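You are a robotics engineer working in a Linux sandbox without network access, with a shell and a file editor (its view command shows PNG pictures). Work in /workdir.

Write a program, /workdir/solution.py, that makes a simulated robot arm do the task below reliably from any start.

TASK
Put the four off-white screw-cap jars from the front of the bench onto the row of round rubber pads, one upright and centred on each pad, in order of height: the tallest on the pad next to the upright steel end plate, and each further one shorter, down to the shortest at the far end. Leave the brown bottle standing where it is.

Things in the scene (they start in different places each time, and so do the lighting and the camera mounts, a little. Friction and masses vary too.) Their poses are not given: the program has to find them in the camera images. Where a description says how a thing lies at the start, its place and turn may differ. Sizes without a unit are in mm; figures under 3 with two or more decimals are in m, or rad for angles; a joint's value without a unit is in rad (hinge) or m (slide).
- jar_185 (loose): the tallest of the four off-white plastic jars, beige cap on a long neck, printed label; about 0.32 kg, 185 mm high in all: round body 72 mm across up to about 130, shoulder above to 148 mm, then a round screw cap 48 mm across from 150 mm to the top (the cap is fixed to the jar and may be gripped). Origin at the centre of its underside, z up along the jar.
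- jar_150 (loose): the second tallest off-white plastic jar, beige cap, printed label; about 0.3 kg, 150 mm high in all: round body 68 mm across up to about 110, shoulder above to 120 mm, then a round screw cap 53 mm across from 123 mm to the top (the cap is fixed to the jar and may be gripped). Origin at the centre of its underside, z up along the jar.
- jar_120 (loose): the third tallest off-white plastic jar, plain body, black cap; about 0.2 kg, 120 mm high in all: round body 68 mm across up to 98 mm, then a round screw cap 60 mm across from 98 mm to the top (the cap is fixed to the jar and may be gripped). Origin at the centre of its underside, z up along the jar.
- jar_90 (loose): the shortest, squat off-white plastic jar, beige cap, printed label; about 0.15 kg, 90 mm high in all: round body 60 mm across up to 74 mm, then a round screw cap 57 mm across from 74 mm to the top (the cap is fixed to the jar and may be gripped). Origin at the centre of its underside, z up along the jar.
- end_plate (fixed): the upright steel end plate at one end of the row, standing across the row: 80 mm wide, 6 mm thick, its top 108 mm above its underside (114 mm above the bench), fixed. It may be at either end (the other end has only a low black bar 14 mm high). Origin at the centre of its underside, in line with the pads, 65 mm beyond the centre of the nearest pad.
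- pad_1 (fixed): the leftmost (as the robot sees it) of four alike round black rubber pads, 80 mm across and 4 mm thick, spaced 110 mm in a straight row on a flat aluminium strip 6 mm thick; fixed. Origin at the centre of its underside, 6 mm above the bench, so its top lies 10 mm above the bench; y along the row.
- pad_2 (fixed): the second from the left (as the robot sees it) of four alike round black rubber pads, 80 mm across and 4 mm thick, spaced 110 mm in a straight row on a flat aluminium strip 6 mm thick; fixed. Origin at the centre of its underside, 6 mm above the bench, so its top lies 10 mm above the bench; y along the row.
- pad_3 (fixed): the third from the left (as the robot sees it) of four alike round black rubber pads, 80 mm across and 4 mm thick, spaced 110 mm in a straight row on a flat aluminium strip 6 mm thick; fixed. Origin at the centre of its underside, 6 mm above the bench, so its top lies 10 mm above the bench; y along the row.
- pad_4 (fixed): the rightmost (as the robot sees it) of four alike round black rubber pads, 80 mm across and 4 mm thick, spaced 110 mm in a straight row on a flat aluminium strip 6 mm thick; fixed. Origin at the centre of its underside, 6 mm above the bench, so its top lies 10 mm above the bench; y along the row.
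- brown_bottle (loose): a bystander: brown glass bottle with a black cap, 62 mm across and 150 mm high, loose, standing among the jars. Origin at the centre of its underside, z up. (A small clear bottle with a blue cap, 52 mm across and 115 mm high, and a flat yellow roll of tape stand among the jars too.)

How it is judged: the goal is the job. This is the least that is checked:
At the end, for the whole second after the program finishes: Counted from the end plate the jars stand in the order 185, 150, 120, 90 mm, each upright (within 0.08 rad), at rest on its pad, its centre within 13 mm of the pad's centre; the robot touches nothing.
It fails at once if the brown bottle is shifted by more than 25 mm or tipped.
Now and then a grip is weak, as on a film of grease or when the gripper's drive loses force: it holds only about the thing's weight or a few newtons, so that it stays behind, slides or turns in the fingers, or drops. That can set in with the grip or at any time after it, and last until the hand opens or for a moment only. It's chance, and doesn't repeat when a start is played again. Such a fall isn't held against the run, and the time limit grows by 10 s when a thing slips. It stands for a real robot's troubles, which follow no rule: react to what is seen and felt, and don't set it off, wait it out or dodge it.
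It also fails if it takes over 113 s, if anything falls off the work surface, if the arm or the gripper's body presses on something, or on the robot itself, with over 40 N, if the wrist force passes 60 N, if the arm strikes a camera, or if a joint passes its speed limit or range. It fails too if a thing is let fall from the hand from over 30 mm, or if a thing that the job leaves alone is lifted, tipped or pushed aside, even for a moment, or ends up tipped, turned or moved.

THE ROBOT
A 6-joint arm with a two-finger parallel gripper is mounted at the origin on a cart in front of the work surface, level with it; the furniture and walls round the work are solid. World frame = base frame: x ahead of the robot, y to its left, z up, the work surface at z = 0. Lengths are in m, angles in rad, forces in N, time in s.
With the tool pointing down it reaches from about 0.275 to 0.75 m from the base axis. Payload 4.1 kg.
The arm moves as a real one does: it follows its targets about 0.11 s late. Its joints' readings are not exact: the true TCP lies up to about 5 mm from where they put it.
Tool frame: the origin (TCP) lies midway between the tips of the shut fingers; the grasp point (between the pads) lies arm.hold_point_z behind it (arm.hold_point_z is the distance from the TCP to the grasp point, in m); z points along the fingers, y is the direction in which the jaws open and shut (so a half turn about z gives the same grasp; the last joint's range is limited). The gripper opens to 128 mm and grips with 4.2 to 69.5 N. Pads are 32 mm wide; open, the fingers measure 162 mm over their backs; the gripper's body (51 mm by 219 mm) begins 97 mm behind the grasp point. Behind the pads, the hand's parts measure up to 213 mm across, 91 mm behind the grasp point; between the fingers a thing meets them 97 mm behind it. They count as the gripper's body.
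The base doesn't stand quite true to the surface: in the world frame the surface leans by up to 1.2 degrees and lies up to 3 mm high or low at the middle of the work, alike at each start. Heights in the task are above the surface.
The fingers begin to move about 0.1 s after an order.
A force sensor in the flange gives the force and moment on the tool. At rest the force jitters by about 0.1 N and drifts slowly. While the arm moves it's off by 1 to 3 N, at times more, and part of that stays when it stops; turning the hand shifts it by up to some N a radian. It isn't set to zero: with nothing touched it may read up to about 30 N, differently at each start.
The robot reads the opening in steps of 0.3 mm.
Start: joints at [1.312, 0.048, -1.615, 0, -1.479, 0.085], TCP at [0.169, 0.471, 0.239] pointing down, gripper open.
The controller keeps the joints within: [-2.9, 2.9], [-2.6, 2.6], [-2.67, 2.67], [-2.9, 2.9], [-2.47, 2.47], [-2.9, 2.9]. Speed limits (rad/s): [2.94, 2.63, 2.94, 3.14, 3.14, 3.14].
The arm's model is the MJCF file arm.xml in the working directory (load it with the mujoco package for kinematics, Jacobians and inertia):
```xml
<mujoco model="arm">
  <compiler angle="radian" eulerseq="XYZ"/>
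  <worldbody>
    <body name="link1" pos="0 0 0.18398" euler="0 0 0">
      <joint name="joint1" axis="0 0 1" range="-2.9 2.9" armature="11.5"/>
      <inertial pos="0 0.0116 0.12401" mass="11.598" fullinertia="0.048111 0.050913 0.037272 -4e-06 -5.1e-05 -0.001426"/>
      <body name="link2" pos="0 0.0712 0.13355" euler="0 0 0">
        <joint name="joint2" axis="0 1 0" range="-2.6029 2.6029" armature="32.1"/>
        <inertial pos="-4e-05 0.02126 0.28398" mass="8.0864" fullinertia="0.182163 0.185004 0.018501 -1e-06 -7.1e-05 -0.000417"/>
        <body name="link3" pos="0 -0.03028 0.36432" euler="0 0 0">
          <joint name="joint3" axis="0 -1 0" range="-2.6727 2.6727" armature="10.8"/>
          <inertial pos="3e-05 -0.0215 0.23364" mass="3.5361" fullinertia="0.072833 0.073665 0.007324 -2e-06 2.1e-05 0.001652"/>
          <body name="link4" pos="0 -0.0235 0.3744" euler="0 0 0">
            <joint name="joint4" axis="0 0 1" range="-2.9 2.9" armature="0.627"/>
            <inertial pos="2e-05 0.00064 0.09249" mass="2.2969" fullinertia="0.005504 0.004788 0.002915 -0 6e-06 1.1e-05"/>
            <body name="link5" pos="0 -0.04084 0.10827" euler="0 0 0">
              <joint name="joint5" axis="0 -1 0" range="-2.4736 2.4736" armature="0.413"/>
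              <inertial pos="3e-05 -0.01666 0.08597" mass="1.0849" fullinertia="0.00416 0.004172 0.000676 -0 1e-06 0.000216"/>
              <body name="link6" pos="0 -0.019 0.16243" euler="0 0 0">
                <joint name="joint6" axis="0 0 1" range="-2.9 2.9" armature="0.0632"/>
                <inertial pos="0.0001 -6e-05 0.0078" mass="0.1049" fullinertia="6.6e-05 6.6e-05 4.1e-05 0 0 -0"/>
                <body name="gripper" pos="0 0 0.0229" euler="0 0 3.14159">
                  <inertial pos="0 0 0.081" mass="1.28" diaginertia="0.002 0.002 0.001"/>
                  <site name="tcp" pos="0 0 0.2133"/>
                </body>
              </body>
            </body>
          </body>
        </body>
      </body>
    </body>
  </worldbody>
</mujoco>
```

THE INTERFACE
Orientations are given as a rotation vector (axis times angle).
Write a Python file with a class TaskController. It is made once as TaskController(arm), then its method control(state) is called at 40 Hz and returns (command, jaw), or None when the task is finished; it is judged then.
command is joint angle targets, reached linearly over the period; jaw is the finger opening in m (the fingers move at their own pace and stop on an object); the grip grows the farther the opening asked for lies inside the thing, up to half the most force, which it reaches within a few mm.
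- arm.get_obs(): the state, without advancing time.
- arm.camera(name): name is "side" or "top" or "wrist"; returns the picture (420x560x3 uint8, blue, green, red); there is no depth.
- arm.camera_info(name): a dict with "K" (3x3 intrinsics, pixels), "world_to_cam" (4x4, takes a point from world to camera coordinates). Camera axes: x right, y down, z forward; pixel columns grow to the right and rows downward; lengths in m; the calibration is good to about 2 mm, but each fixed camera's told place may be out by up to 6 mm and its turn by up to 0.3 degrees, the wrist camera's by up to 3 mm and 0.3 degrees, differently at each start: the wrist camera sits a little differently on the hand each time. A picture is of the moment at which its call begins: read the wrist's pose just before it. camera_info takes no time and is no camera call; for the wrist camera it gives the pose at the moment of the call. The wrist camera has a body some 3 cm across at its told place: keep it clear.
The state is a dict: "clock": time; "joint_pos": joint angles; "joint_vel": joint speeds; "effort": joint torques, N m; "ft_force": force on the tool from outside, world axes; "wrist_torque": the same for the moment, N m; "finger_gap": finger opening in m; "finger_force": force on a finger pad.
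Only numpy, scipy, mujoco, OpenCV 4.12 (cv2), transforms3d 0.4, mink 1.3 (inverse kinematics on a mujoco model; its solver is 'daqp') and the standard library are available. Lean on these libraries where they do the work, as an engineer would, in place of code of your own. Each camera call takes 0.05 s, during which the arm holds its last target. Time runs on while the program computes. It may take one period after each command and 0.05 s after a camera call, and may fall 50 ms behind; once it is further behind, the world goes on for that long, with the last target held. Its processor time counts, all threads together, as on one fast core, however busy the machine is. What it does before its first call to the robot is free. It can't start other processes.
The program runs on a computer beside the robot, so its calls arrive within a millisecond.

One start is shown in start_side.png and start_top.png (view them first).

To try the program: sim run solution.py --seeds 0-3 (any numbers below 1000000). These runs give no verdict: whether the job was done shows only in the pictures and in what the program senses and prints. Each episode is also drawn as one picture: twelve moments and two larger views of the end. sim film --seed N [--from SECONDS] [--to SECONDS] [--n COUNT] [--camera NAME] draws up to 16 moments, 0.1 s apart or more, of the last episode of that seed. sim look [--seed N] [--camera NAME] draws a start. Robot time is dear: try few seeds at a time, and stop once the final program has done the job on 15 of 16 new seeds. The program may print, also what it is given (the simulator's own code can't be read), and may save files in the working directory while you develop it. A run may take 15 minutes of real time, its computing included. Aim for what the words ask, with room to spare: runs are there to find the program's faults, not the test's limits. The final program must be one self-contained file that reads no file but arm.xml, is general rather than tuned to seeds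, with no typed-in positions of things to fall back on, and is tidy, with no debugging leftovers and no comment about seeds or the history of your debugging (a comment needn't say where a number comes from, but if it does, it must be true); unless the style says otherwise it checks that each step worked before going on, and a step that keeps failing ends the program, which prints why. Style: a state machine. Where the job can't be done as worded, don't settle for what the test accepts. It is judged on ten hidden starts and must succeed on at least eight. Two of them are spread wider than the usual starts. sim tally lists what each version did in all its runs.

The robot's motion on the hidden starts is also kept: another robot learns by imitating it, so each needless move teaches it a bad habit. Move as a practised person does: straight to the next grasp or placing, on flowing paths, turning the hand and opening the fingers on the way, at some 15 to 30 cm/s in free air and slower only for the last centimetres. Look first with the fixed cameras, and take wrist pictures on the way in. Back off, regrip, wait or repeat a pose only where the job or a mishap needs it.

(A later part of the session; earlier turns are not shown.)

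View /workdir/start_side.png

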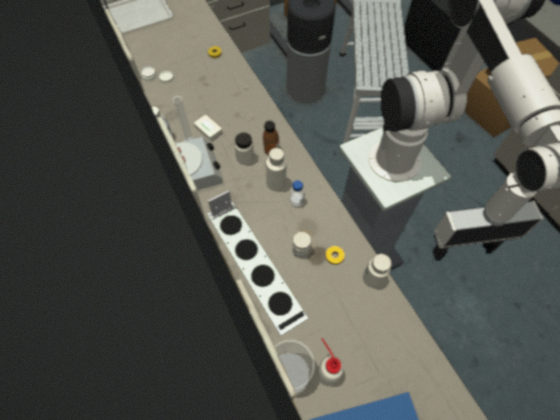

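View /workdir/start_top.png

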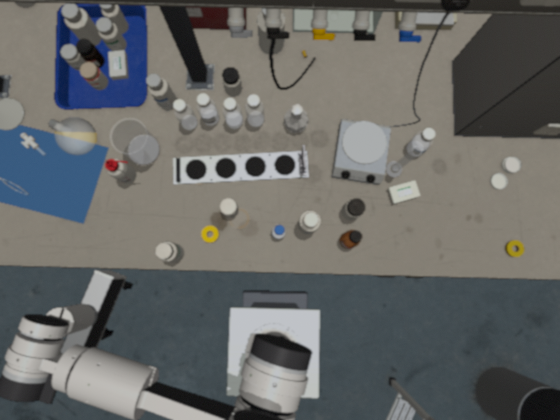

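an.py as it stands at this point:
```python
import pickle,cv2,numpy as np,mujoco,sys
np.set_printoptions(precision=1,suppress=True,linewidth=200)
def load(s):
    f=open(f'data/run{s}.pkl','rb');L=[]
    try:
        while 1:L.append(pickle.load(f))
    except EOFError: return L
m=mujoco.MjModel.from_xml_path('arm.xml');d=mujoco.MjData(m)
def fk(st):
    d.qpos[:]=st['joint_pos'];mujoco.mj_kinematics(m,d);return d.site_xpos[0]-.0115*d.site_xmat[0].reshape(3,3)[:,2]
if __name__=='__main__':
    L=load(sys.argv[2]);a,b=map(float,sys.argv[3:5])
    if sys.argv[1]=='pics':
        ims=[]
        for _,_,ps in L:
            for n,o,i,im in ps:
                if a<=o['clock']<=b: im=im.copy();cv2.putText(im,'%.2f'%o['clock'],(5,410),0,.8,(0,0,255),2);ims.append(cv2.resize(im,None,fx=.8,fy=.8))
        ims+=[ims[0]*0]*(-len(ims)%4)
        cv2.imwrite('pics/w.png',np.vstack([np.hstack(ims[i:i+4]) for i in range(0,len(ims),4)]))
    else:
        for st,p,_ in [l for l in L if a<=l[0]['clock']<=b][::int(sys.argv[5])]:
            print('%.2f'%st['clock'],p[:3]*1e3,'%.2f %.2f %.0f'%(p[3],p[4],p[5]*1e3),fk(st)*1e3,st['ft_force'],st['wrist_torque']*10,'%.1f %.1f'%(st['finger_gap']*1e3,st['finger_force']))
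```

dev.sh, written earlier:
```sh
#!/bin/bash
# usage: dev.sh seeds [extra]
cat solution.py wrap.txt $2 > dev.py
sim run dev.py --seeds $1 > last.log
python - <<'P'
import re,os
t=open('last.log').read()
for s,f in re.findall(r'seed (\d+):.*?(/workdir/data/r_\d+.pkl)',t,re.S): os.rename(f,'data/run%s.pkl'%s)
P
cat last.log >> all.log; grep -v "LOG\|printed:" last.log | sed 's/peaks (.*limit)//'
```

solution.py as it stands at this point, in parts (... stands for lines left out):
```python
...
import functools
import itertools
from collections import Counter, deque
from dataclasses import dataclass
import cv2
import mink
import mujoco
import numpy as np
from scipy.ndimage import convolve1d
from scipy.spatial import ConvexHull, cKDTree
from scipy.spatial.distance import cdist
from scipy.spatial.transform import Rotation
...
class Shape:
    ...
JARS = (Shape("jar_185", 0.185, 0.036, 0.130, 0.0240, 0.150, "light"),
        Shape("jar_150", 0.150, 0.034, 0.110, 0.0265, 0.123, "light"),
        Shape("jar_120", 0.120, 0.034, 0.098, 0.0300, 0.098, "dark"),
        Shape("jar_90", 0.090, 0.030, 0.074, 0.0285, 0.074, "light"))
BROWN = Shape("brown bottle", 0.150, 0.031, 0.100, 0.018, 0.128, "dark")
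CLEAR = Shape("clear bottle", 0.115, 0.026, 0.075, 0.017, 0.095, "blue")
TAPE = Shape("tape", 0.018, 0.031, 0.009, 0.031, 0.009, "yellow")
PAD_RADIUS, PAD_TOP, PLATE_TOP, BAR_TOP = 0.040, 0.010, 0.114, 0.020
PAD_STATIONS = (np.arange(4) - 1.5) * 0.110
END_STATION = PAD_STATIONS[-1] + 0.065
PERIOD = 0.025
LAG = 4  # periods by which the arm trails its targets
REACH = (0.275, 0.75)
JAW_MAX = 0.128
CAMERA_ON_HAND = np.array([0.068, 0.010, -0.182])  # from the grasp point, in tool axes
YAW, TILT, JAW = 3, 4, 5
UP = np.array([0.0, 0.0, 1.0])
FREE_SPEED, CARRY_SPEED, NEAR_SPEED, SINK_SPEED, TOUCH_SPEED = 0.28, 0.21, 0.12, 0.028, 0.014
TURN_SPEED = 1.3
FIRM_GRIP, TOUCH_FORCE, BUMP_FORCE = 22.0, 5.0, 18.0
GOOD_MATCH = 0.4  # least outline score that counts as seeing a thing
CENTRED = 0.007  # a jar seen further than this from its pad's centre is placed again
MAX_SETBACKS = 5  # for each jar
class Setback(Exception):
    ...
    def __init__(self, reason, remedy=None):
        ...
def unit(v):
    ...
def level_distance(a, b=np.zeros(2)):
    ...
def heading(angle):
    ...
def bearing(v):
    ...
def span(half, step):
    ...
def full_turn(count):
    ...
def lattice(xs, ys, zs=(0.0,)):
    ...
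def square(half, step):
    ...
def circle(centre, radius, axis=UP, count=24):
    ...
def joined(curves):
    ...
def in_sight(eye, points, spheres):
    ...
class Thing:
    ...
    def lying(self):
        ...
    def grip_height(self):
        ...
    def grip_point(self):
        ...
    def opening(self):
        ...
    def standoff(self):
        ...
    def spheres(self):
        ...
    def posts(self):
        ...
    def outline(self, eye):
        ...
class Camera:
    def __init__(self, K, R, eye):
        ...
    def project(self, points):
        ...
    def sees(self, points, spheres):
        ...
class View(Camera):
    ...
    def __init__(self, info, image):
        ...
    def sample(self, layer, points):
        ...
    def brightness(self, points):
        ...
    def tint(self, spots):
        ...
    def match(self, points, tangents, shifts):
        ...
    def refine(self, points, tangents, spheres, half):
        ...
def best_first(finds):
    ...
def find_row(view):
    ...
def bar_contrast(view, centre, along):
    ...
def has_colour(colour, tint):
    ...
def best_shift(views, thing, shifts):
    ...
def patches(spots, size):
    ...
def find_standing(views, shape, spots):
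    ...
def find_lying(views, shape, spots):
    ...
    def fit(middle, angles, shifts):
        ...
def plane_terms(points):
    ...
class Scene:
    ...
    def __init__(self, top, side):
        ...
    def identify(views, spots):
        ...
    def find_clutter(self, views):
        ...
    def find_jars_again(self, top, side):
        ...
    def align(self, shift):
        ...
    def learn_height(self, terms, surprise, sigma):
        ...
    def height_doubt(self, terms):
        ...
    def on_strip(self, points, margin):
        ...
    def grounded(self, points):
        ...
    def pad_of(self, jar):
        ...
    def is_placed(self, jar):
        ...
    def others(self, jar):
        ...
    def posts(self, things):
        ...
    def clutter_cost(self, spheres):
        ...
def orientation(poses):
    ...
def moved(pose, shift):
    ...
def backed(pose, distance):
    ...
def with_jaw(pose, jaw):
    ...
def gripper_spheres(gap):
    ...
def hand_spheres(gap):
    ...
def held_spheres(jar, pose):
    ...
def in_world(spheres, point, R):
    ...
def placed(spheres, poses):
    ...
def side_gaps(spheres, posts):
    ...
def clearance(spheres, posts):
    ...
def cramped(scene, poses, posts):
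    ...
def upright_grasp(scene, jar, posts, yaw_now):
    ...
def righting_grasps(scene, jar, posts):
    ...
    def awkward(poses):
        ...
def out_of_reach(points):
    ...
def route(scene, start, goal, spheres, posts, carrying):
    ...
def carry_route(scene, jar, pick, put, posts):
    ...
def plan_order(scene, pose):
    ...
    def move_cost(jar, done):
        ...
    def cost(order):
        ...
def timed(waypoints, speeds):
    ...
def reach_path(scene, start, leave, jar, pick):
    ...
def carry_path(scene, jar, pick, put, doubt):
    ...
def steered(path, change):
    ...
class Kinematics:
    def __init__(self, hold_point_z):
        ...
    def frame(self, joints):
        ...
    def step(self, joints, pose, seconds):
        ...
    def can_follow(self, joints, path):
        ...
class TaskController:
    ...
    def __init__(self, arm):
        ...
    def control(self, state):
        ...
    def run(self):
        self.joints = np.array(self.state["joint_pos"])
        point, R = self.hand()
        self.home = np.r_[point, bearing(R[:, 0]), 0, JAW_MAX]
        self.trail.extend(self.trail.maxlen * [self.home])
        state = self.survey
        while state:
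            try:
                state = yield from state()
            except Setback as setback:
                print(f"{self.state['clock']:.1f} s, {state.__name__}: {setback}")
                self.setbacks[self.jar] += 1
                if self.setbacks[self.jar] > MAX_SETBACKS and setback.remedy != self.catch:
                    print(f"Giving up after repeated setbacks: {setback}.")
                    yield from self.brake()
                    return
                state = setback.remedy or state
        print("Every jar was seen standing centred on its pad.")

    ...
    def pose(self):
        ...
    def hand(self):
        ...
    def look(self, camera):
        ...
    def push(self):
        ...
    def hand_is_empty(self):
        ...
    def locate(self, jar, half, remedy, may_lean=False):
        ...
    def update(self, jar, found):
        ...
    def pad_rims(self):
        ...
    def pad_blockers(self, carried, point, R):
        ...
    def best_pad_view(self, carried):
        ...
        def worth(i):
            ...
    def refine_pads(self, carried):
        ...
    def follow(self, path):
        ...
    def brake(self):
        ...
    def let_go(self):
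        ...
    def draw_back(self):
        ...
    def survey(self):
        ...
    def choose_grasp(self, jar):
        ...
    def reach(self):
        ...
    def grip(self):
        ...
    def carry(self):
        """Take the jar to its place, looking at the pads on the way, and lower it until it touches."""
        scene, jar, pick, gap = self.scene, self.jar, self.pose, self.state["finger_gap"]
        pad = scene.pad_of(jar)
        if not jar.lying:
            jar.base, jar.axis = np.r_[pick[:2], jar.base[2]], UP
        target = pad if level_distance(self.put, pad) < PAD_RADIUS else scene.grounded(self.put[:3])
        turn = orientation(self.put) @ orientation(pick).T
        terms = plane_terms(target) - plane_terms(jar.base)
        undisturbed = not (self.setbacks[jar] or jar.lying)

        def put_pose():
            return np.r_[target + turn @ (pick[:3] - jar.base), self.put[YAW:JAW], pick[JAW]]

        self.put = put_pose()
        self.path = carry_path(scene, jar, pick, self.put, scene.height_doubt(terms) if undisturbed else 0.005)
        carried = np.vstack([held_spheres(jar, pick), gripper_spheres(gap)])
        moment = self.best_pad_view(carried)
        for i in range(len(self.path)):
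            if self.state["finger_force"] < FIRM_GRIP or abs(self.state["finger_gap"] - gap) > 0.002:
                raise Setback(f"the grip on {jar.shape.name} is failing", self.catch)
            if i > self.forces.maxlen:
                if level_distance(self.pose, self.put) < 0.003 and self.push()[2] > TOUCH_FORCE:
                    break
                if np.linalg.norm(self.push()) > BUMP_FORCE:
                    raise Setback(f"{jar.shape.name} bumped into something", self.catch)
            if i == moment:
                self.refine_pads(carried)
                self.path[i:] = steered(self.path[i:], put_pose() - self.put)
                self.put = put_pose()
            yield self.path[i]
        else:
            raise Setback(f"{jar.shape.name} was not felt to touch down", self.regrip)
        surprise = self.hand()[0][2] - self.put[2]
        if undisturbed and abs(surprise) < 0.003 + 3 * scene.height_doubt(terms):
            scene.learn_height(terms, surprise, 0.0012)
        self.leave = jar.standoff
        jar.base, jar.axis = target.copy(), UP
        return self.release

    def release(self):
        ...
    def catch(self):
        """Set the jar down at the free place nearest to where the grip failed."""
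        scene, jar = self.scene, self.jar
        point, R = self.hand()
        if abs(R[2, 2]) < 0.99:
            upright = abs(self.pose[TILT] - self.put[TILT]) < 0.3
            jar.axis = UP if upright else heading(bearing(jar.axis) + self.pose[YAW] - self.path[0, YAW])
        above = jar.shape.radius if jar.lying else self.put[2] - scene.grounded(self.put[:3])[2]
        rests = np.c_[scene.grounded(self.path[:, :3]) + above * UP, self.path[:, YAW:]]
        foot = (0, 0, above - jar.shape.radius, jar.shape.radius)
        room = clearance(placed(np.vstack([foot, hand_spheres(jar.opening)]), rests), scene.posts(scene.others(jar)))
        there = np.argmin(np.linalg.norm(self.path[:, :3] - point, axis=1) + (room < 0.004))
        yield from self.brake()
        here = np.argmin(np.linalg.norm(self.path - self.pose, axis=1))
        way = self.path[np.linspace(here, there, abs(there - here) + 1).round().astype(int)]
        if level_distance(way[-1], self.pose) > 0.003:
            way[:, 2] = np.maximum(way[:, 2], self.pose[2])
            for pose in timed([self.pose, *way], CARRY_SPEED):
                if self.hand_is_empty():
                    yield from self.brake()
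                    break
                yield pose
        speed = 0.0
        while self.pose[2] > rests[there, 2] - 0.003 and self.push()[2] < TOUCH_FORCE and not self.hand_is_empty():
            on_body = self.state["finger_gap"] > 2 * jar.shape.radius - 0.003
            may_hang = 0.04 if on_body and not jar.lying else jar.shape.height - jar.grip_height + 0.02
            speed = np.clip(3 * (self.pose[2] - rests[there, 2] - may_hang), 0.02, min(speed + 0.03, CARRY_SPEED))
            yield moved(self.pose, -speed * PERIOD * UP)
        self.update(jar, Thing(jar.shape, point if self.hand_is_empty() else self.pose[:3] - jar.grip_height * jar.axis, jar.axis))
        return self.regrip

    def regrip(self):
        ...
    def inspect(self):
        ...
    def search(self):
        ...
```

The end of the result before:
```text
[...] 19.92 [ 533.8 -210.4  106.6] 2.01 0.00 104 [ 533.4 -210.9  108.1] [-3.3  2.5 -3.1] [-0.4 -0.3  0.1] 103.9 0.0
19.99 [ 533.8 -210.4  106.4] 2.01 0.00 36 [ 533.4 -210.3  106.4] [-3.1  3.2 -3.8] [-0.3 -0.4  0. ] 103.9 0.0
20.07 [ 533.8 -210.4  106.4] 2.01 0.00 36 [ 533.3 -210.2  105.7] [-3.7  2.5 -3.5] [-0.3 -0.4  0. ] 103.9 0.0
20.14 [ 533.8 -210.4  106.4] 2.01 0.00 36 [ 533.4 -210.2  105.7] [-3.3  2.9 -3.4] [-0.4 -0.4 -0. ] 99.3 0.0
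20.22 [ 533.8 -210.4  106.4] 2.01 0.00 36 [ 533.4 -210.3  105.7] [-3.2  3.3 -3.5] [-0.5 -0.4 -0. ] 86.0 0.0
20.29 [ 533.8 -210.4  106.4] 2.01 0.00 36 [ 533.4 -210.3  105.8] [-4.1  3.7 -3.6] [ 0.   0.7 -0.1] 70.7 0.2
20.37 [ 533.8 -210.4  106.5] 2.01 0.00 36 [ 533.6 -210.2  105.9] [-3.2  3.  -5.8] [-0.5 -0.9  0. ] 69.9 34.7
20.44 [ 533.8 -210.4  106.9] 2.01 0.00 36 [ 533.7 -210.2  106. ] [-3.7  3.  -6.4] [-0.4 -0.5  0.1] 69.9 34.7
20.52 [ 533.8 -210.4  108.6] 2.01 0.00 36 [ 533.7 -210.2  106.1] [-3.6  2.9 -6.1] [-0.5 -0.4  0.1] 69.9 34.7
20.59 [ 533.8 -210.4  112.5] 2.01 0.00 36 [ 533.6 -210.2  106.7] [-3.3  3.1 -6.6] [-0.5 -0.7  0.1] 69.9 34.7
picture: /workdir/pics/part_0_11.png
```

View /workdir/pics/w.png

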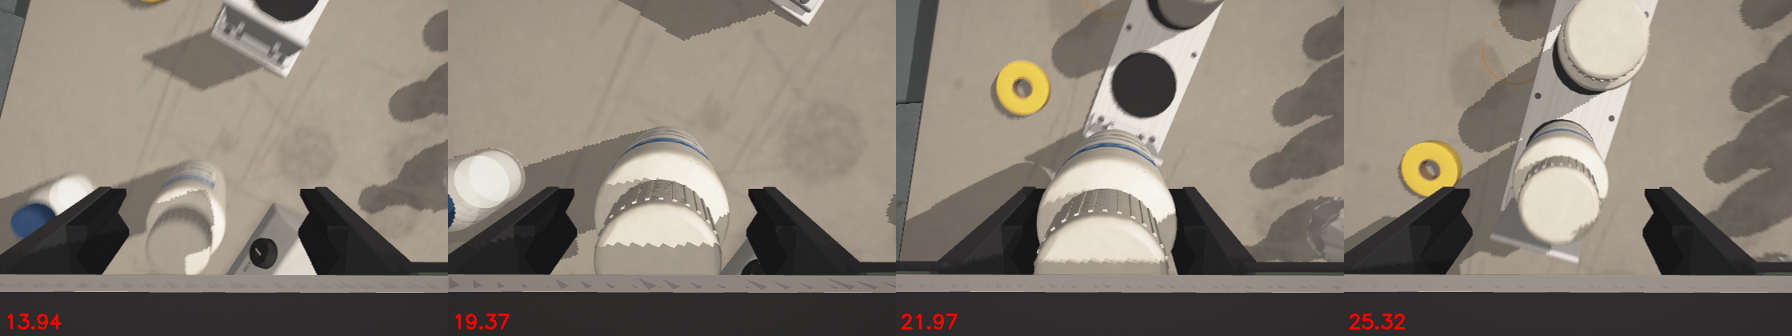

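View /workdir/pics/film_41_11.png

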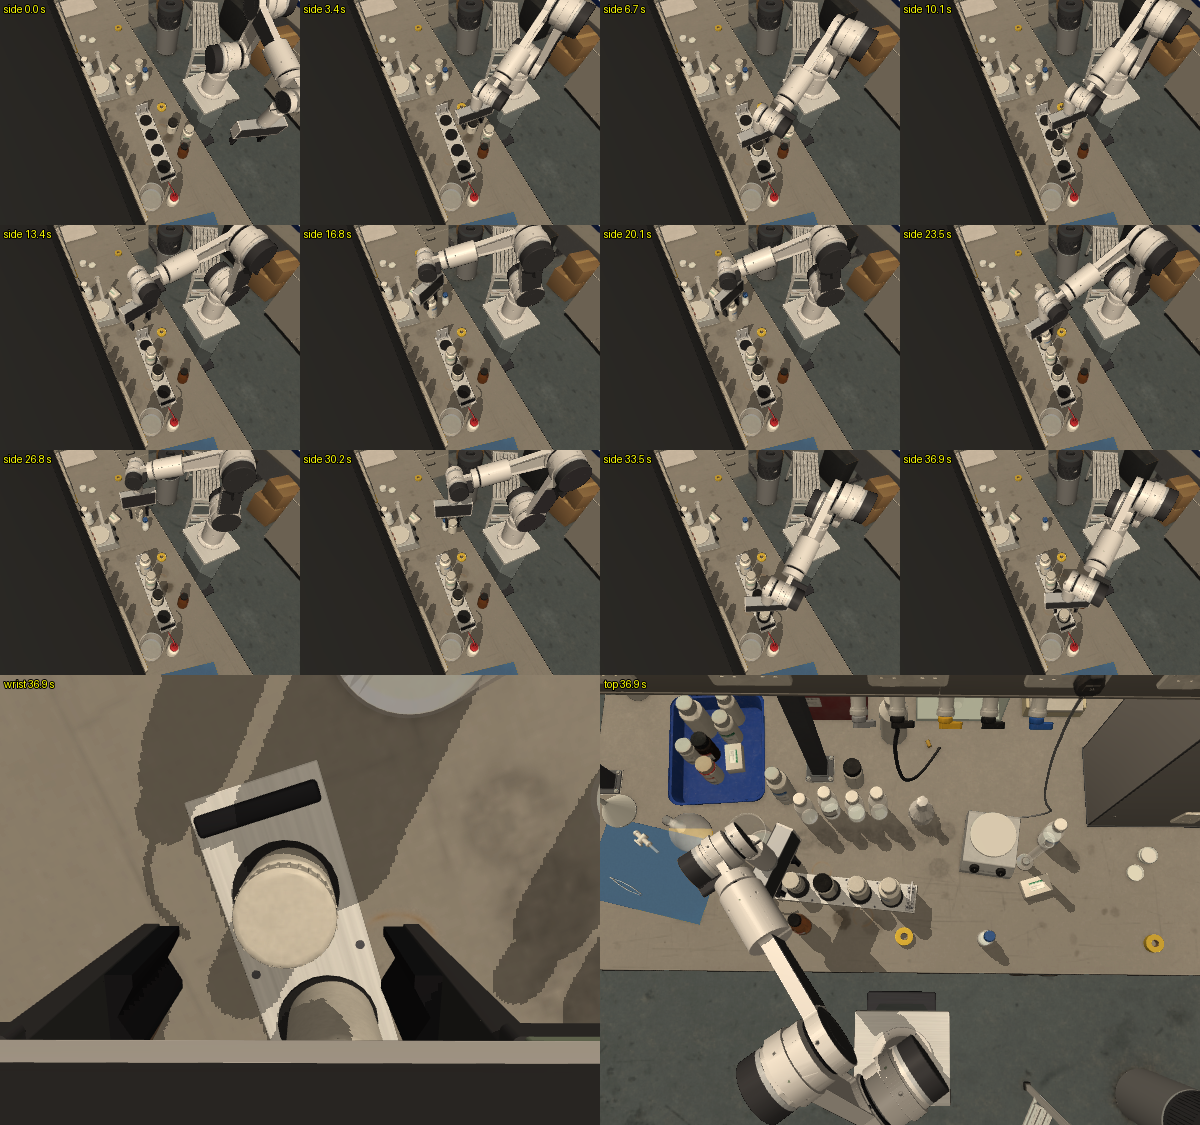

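```bash
cd /workdir; python - <<'E'
s=open('solution.py').read()
def rep(a,b):
    global s
    assert s.count(a)==1,a
    s=s.replace(a,b)
rep('''        state = self.survey
        while state:
            try:
                state = yield from state()
            except Setback as setback:
                print(f"{self.state['clock']:.1f} s, {state.__name__}: {setback}")
                self.setbacks[self.jar] += 1
                if self.setbacks[self.jar] > MAX_SETBACKS and setback.remedy != self.catch:
                    print(f"Giving up after repeated setbacks: {setback}.")
                    yield from self.brake()
                    return
                state = setback.remedy or state
''','''        state, reason = self.survey, None
        while state:
            if self.setbacks[self.jar] > MAX_SETBACKS and state != self.catch:
                print(f"Giving up after repeated setbacks: {reason}.")
                yield from self.brake()
                return
            try:
                state = yield from state()
            except Setback as setback:
                print(f"{self.state['clock']:.1f} s, {state.__name__}: {setback}")
                self.setbacks[self.jar] += 1
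                state, reason = setback.remedy or state, str(setback)
''')
rep('''        for i in range(len(self.path)):
            if self.state["finger_force"] < FIRM_GRIP or abs(self.state["finger_gap"] - gap) > 0.002:
                raise Setback(f"the grip on {jar.shape.name} is failing", self.catch)
''','''        weak_readings = 0
        for i in range(len(self.path)):
            weak = self.state["finger_force"] < FIRM_GRIP
            if weak and not weak_readings:  # even after a brief dip the jar may hang lower
                self.path[i:] = steered(self.path[i:], np.r_[0.012 * UP, 0, 0, 0])
                undisturbed = False
            weak_readings += weak
            if weak_readings > 2 or abs(self.state["finger_gap"] - gap) > 0.002:
                raise Setback(f"the grip on {jar.shape.name} is failing", self.catch)
''')
rep('''        """Set the jar down at the free place nearest to where the grip failed."""
        scene, jar = self.scene, self.jar
        point, R = self.hand()
        if abs(R[2, 2]) < 0.99:
            upright = abs(self.pose[TILT] - self.put[TILT]) < 0.3
            jar.axis = UP if upright else heading(bearing(jar.axis) + self.pose[YAW] - self.path[0, YAW])
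        above = jar.shape.radius if jar.lying else self.put[2] - scene.grounded(self.put[:3])[2]
''','''        """Set the jar down at the free place nearest to where the grip failed; one that lay goes back there."""
        scene, jar, point = self.scene, self.jar, self.hand()[0]
        above = jar.shape.radius if jar.lying else jar.grip_height
''')
rep("        there = np.argmin(","        there = 0 if jar.lying else np.argmin(")
open('solution.py','w').write(s)
E
cat > inj.sh <<'E'
#!/bin/bash
# inj.sh seed nth_carry fraction_of_way duration
cat > inj.txt <<P
_T2=TaskController
class TaskController(_T2):
    _n=0;_t0=None;_in=False
    def carry(s):
        s._n+=1;s._in=True
        try: return (yield from _T2.carry(s))
        finally: s._in=False
    def control(s,st):
        r=_T2.control(s,st)
        if r and s._in and s._n==$2 and s._t0 is None and level_distance(s.pose,s.path[0])>$3*level_distance(s.put,s.path[0]):
            s._t0=st['clock'];s._g=st['finger_gap'];print('INJECT',s._t0,s.jar.shape.name,s.pose.round(3),'rise',(s.pose[2]-s.path[0,2]).round(3))
        if r and s._t0 and st['clock']<s._t0+$4: r=(r[0],max(r[1],s._g+.004))
        return r
    def search(s):
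        r=yield from _T2.search(s)
        print('  found',[(j.base.round(3),j.axis.round(2)) for j in s.scene.jars]);return r
    def choose_grasp(s,j):
        r=_T2.choose_grasp(s,j)
        if j.lying: print('  right',r[0].round(2),r[1].round(2))
        return r
P
./dev.sh $1 inj.txt
E
chmod +x inj.sh; python an.py log 11 15.83 16 1; ./inj.sh 13 1 0.4 0.2; ./inj.sh 0 1 0.4 0.25;  ./inj.sh 10 1 0.45 0.5
```

```text
15.84 [ 529.1 -207.9  150. ] 2.01 0.00 36 [ 534.7 -218.8  133.5] [-3.8  2.3 -4.5] [-1.5 -1.1  0.1] 69.6 34.7
15.87 [ 527.7 -204.9  153.2] 2.00 0.00 36 [ 534.2 -217.4  137. ] [-3.1  1.3 -5.8] [-1.2 -1.3  0. ] 69.9 29.2
15.89 [ 526.3 -201.6  156.4] 2.00 0.00 36 [ 533.6 -215.7  140.6] [-3.7  0.9 -4.8] [-1.5 -0.9  0.1] 69.9 22.5
15.92 [ 525.2 -199.2  158.8] 2.00 0.00 36 [ 532.8 -213.7  144.2] [-3.1  1.2 -6. ] [-1.6 -1.   0. ] 69.9 20.5
15.94 [ 524.5 -197.6  160.5] 2.00 0.00 36 [ 531.8 -211.3  147.7] [-2.   2.6 -6.1] [-1.4 -1.1 -0. ] 69.9 19.9
15.97 [ 524.2 -196.8  161.3] 2.00 0.00 36 [ 530.6 -208.6  151.2] [-2.6  2.4 -6.8] [ 0.3 -0.2  0.1] 69.6 34.8
15.99 [ 524.2 -196.8  161.3] 2.00 0.00 36 [ 529.3 -205.7  154.5] [-2.4  2.2 -5.4] [-1.  -0.6  0.1] 69.6 34.7
seed 13: ran (37.23 s, 0.91 s of it while the program computed)
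  : {'wrist_N': 24.27, 'joint_speed': 0.36}
      2.15 jar_120 [0.414 0.369 0.   ] 0.68 [ 0.3 -8.1  0.3]  
    INJECT 4.5 jar_120 [0.534 0.264 0.115 1.239 0.    0.048] rise 0.033
    4.7 s, carry: the grip on jar_120 is failing
      6.10 jar_120 [0.538 0.261 0.   ] 0.68 [-20.7   7.3   5.1] [0.09 0.09 0.99] 
      touch -2.4 rise 33 padscore 0.98 [-1.1 -1.3  1.1]
      11.50 jar_120 [0.602 0.028 0.009] 0.66 [ 7.5 -3.7 -2.4]  PADERR 8.3
    11.5 s, reach: jar_120 is off the centre of its pad
      11.65 jar_120 [0.609 0.024 0.009] 0.76 [ 1.4  0.1 -1. ]  PADERR 9.5
      11.65 jar_120 [0.61  0.024 0.009] 0.73 [ 2.  -0.9 -1. ]  PADERR 11.8
      touch 0.4 rise 24 padscore 0.98 [-1.  -1.2  1. ]
      15.86 jar_120 [0.602 0.028 0.009] 0.72 [-1.7  0.3 -1.6]  PADERR 1.7
      16.63 jar_185 [ 0.437  0.109 -0.001] 0.70 [-2.5  2.6 -4.7]  
      touch 2.7 rise 33 padscore 0.96 [-2.4 10.2  7.7]
      21.46 jar_185 [0.613 0.247 0.011] 0.62 [ 1.  -0.8 -2.8]  PADERR 1.2
      23.83 jar_90 [ 0.526 -0.357 -0.005] 0.62 [-6.6  3.3 -1.8]  
      touch 1.3 rise 47 padscore 0.0 [-2.7  8.8 11.9]
      28.61 jar_90 [ 0.596 -0.083  0.007] 0.64 [-1.6 -0.2 -1.5]  PADERR 1.6
      29.36 jar_150 [ 0.438 -0.174 -0.005] 0.60 [-7.9  2.1 -1.4]  
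      touch 0.3 rise 95 padscore 0.97 [-2.7  9.2 12.4]
      35.88 jar_150 [0.603 0.136 0.01 ] 0.63 [-2.  -1.3 -1.4]  PADERR 2.4
    Every jar was seen standing centred on its pad.
seed 13 drawn, picture: /workdir/pics/film_42_13.png
1 run
seed 0: ran (30.95 s, 0.88 s of it while the program computed)
  : {'wrist_N': 29.84, 'joint_speed': 0.24}
      2.17 jar_150 [0.442 0.484 0.   ] 0.73 [-1.6 -5.7 -9. ]  
    INJECT 4.65 jar_150 [0.497 0.33  0.122 1.228 0.    0.041] rise 0.034
    4.8 s, carry: the grip on jar_150 is failing
      5.97 jar_150 [ 0.499  0.325 -0.005] 0.62 [ 0.8 -3.1  2.3]  
      touch -3.2 rise 33 padscore 0.97 [-0.6  3.1 -7.1]
      11.20 jar_150 [0.616 0.135 0.009] 0.64 [ 0.3  0.7 -1.8]  PADERR 0.8
      12.32 jar_120 [ 0.464 -0.127  0.   ] 0.72 [-5.7  3.5 -5.2]  
      touch 3.3 rise 33 padscore 0.96 [-3.9 14.   3.8]
      16.70 jar_120 [0.605 0.025 0.008] 0.68 [-0.   0.6 -0.7]  PADERR 0.6
      18.25 jar_90 [ 0.442 -0.302 -0.006] 0.65 [-1.9  0.8 -1.4]  
      touch 1.1 rise 48 padscore 0.98 [-4.4 14.6  6.8]
      23.07 jar_90 [ 0.593 -0.084  0.006] 0.68 [0.3 1.1 1.1]  PADERR 1.1
      24.25 jar_185 [ 0.418  0.161 -0.005] 0.66 [-0.6 -0.1 -1.9]  
      touch -1.1 rise 37 padscore 0.96 [-4.2 11.7  8.3]
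      29.60 jar_185 [0.627 0.244 0.009] 0.66 [ 0.   0.9 -2.3]  PADERR 0.9
    Every jar was seen standing centred on its pad.
seed 0 drawn, picture: /workdir/pics/film_43_0.png
1 run
seed 10: ran (18.06 s, 3.28 s of it while the program computed)
  : {'wrist_N': 3.54, 'joint_speed': 0.31}
      4.38 jar_150 [ 0.381 -0.412  0.   ] 0.62 [ -7.3 -11.1  -8.6]  
    INJECT 7.375 jar_150 [ 0.439 -0.18   0.2    1.162  0.     0.041] rise 0.111
    7.5 s, carry: the grip on jar_150 is failing
      miss [0.18 0.2  0.24 0.25 0.16 0.15 0.14 0.17 0.17]
    8.7 s, inspect: jar_150 is not where it should be
    12.0 s, search: jar_150 is nowhere to be seen
    13.3 s, search: jar_150 is nowhere to be seen
    14.7 s, search: jar_150 is nowhere to be seen
    16.0 s, search: jar_150 is nowhere to be seen
    Giving up after repeated setbacks: jar_150 is nowhere to be seen.
seed 10 drawn, picture: /workdir/pics/film_44_10.png
1 run
```

```bash
cd /workdir; cp data/run10.pkl data/runA.pkl; python an.py pics 10 8 15.5; cp pics/w.png pics/w2.png; python an.py pics 13 5 16; python an.py log 13 4.45 7.6 3
```

View /workdir/pics/w2.png

View /workdir/pics/w.png

```text
4.45 [526.5 271.7 115.4] 1.24 0.00 48 [508.2 288.7 115.9] [-1.9 11.9  2.8] [-0.8  0.3 -1.9] 66.6 34.7
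4.53 [537.6 260.6 115.3] 1.24 0.00 48 [519.9 278.2 116. ] [-1.9 13.9  2.2] [-0.8  0.2 -1.7] 66.6 34.7
4.60 [548.2 249.  115.3] 1.24 0.00 48 [531.3 267.3 115.9] [-1.8 13.   2.6] [-0.8  0.3 -1.9] 66.6 34.8
4.67 [555.9 240.  115.6] 1.24 0.00 48 [542.3 256.  115.9] [-1.4 14.2  3.9] [-1.   0.4 -1.8] 69.6 0.0
4.75 [556.7 239.1 115.6] 1.24 0.00 48 [552.1 244.8 116. ] [-2.7 13.   5.1] [-1.2  2.8 -1.7] 70.4 0.9
4.83 [556.3 239.6 115.6] 1.24 0.00 48 [558.1 237.9 116. ] [-5.3 13.3 14.7] [ 1.8 14.7 -1.3] 69.1 4.7
4.90 [554.6 241.5 115.6] 1.24 0.00 48 [557.6 236.8 116.2] [-0.9 12.8 17.3] [-5.3 -5.1 -1.8] 59.1 35.3
4.97 [551.3 245.3 115.6] 1.24 0.00 48 [558.8 238.3 116.7] [ 1.1 12.3  7.4] [-5.7 -8.2 -1.9] 59.1 35.7
5.05 [546.8 250.2 115.6] 1.24 0.00 48 [556.3 240.8 116.7] [ 1.9 10.3  9.8] [ -8.9 -11.2  -2.2] 58.9 35.2
5.12 [542.5 255.1 115.6] 1.24 0.00 48 [552.5 245.  116.6] [ 2.6 10.4 10.3] [-10.6 -12.5  -2.3] 58.9 35.1
5.20 [539.4 258.6 115.6] 1.24 0.00 48 [547.4 250.  116.5] [ 0.2 13.3  4.9] [-4.8 -2.9 -2. ] 59.1 35.8
5.28 [538.  260.2 115.6] 1.24 0.00 48 [541.9 255.2 115.9] [-1.6 15.4  2. ] [-0.8  1.1 -1.6] 59.1 36.2
5.35 [537.6 260.6 115.6] 1.24 0.00 48 [538.3 258.7 115.4] [-1.6 13.6  2.1] [-0.3  1.  -1.6] 59.1 36.2
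5.42 [537.6 260.6 114.1] 1.24 0.00 48 [537.  260.3 115.4] [-2.2 13.9  1.9] [-0.6  1.  -1.7] 59.1 36.2
5.50 [537.6 260.6 112.6] 1.24 0.00 48 [537.5 260.8 115.3] [-1.3 13.6  2.3] [-1.1  0.4 -1.6] 59.1 36.2
5.58 [537.6 260.6 111.1] 1.24 0.00 48 [538.1 261.1 114.6] [-0.6 13.4  2.5] [-1.1  0.2 -1.7] 59.1 36.2
5.65 [537.6 260.6 109.6] 1.24 0.00 48 [538.2 261.  113. ] [-1.6 14.1  2. ] [-1.   0.2 -1.7] 59.1 36.2
5.72 [537.6 260.6 112.4] 1.24 0.00 100 [538.  260.7 111.9] [-5.7 11.5 31.6] [-7.1  8.  -1.9] 58.9 36.5
5.80 [537.6 260.6 112.4] 1.24 0.00 100 [538.2 260.8 112.1] [-0.5 14.2  4. ] [-1.  -0.  -1.7] 60.4 0.0
5.88 [537.6 260.6 112.4] 1.24 0.00 100 [538.2 260.8 112.1] [-1.3 14.2  4. ] [-0.8  0.8 -1.6] 72.2 0.1
5.95 [537.6 260.6 112.4] 1.24 0.00 100 [538.  260.7 112.1] [-1.6 14.2  4.5] [-1.   0.4 -1.7] 87.0 0.0
6.03 [537.6 260.6 112.4] 1.24 0.00 100 [537.8 260.6 112. ] [-1.4 14.2  4.1] [-1.1  0.4 -1.7] 97.3 0.0
6.10 [537.6 260.6 112.4] 1.24 0.00 100 [537.7 260.5 112. ] [-1.4 14.4  4.1] [-1.   0.5 -1.8] 99.3 0.0
6.22 [537.3 260.9 112.4] 1.24 0.00 100 [537.6 260.5 112. ] [-1.6 14.6  4.4] [-1.1  0.4 -1.7] 99.8 0.0
6.30 [536.3 262.  112.4] 1.24 0.00 100 [537.6 260.5 112.2] [-1.3 14.7  4.2] [-1.1  0.4 -1.7] 100.1 0.0
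6.38 [534.2 264.3 112.2] 1.24 0.00 100 [537.4 260.6 112.3] [-1.  13.8  4.7] [-1.3  0.1 -1.8] 100.1 0.0
6.45 [531.3 267.6 110.9] 1.24 0.00 100 [536.1 261.7 112.2] [-0.2 13.3  4.4] [-1.5  0.1 -1.6] 100.1 0.0
6.53 [528.3 270.9 108. ] 1.24 0.00 100 [533.7 264.4 111.8] [ 0.7 13.2  3.5] [-1.1  0.2 -1.5] 100.1 0.0
6.60 [526.  273.5 102.9] 1.24 0.00 100 [530.8 268.3 110.4] [-1.4 13.7  3.5] [-0.8  0.3 -1.8] 100.1 0.0
6.67 [524.8 274.9  96.4] 1.24 0.00 100 [527.8 272.2 107.3] [-1.7 13.8  2.9] [-0.5  0.6 -1.7] 100.1 0.0
6.75 [524.4 275.3  90.1] 1.24 0.00 100 [525.6 274.8 102.3] [-2.  13.4  4.6] [-0.9  0.7 -1.9] 100.1 0.0
6.83 [524.4 275.3  85.4] 1.24 0.00 100 [524.3 275.8  95.6] [-1.9 13.9  5.5] [-1.   0.6 -1.7] 100.1 0.0
6.90 [524.4 275.3  82.7] 1.24 0.00 100 [523.5 275.5  88.5] [-2.5 13.9  3.5] [-1.1  0.4 -1.8] 100.1 0.0
6.97 [524.4 275.3  81.7] 1.24 0.00 100 [522.9 275.1  82.9] [-1.9 12.5  3.1] [-1.2  0.5 -1.6] 100.1 0.0
7.05 [524.4 275.3  81.5] 1.24 0.00 48 [522.9 275.   80.2] [-0.4 12.4  3.7] [-1.2  0.5 -1.5] 100.1 0.0
7.12 [524.4 275.3  81.5] 1.24 0.00 48 [523.4 275.1  79.9] [-0.6 13.7  4.1] [-1.   0.2 -1.4] 100.1 0.0
7.20 [524.4 275.3  81.5] 1.24 0.00 48 [523.7 275.2  80.4] [-0.9 13.4  3.9] [-1.   0.4 -1.5] 95.5 0.0
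7.28 [524.4 275.3  81.5] 1.24 0.00 48 [524.1 275.3  81.1] [-1.1 13.5  4. ] [-1.   0.4 -1.6] 82.2 0.0
7.35 [524.4 275.3  81.5] 1.24 0.00 48 [524.4 275.4  81.7] [-3.7 12.2  3.9] [-2.2  4.5 -1.5] 67.3 36.3
7.42 [524.4 275.3  81.6] 1.24 0.00 48 [524.4 275.5  81.8] [-1.1 13.5  2.4] [-0.8  0.5 -1.6] 67.1 34.3
7.50 [524.4 275.3  82.4] 1.24 0.00 48 [524.4 275.5  81.8] [-1.1 13.7  2.6] [-0.9  0.5 -1.6] 67.1 34.3
7.58 [524.4 275.3  84.7] 1.24 0.00 48 [524.5 275.5  81.8] [-1.2 13.6  1.9] [-1.   0.5 -1.6] 67.1 34.3
```

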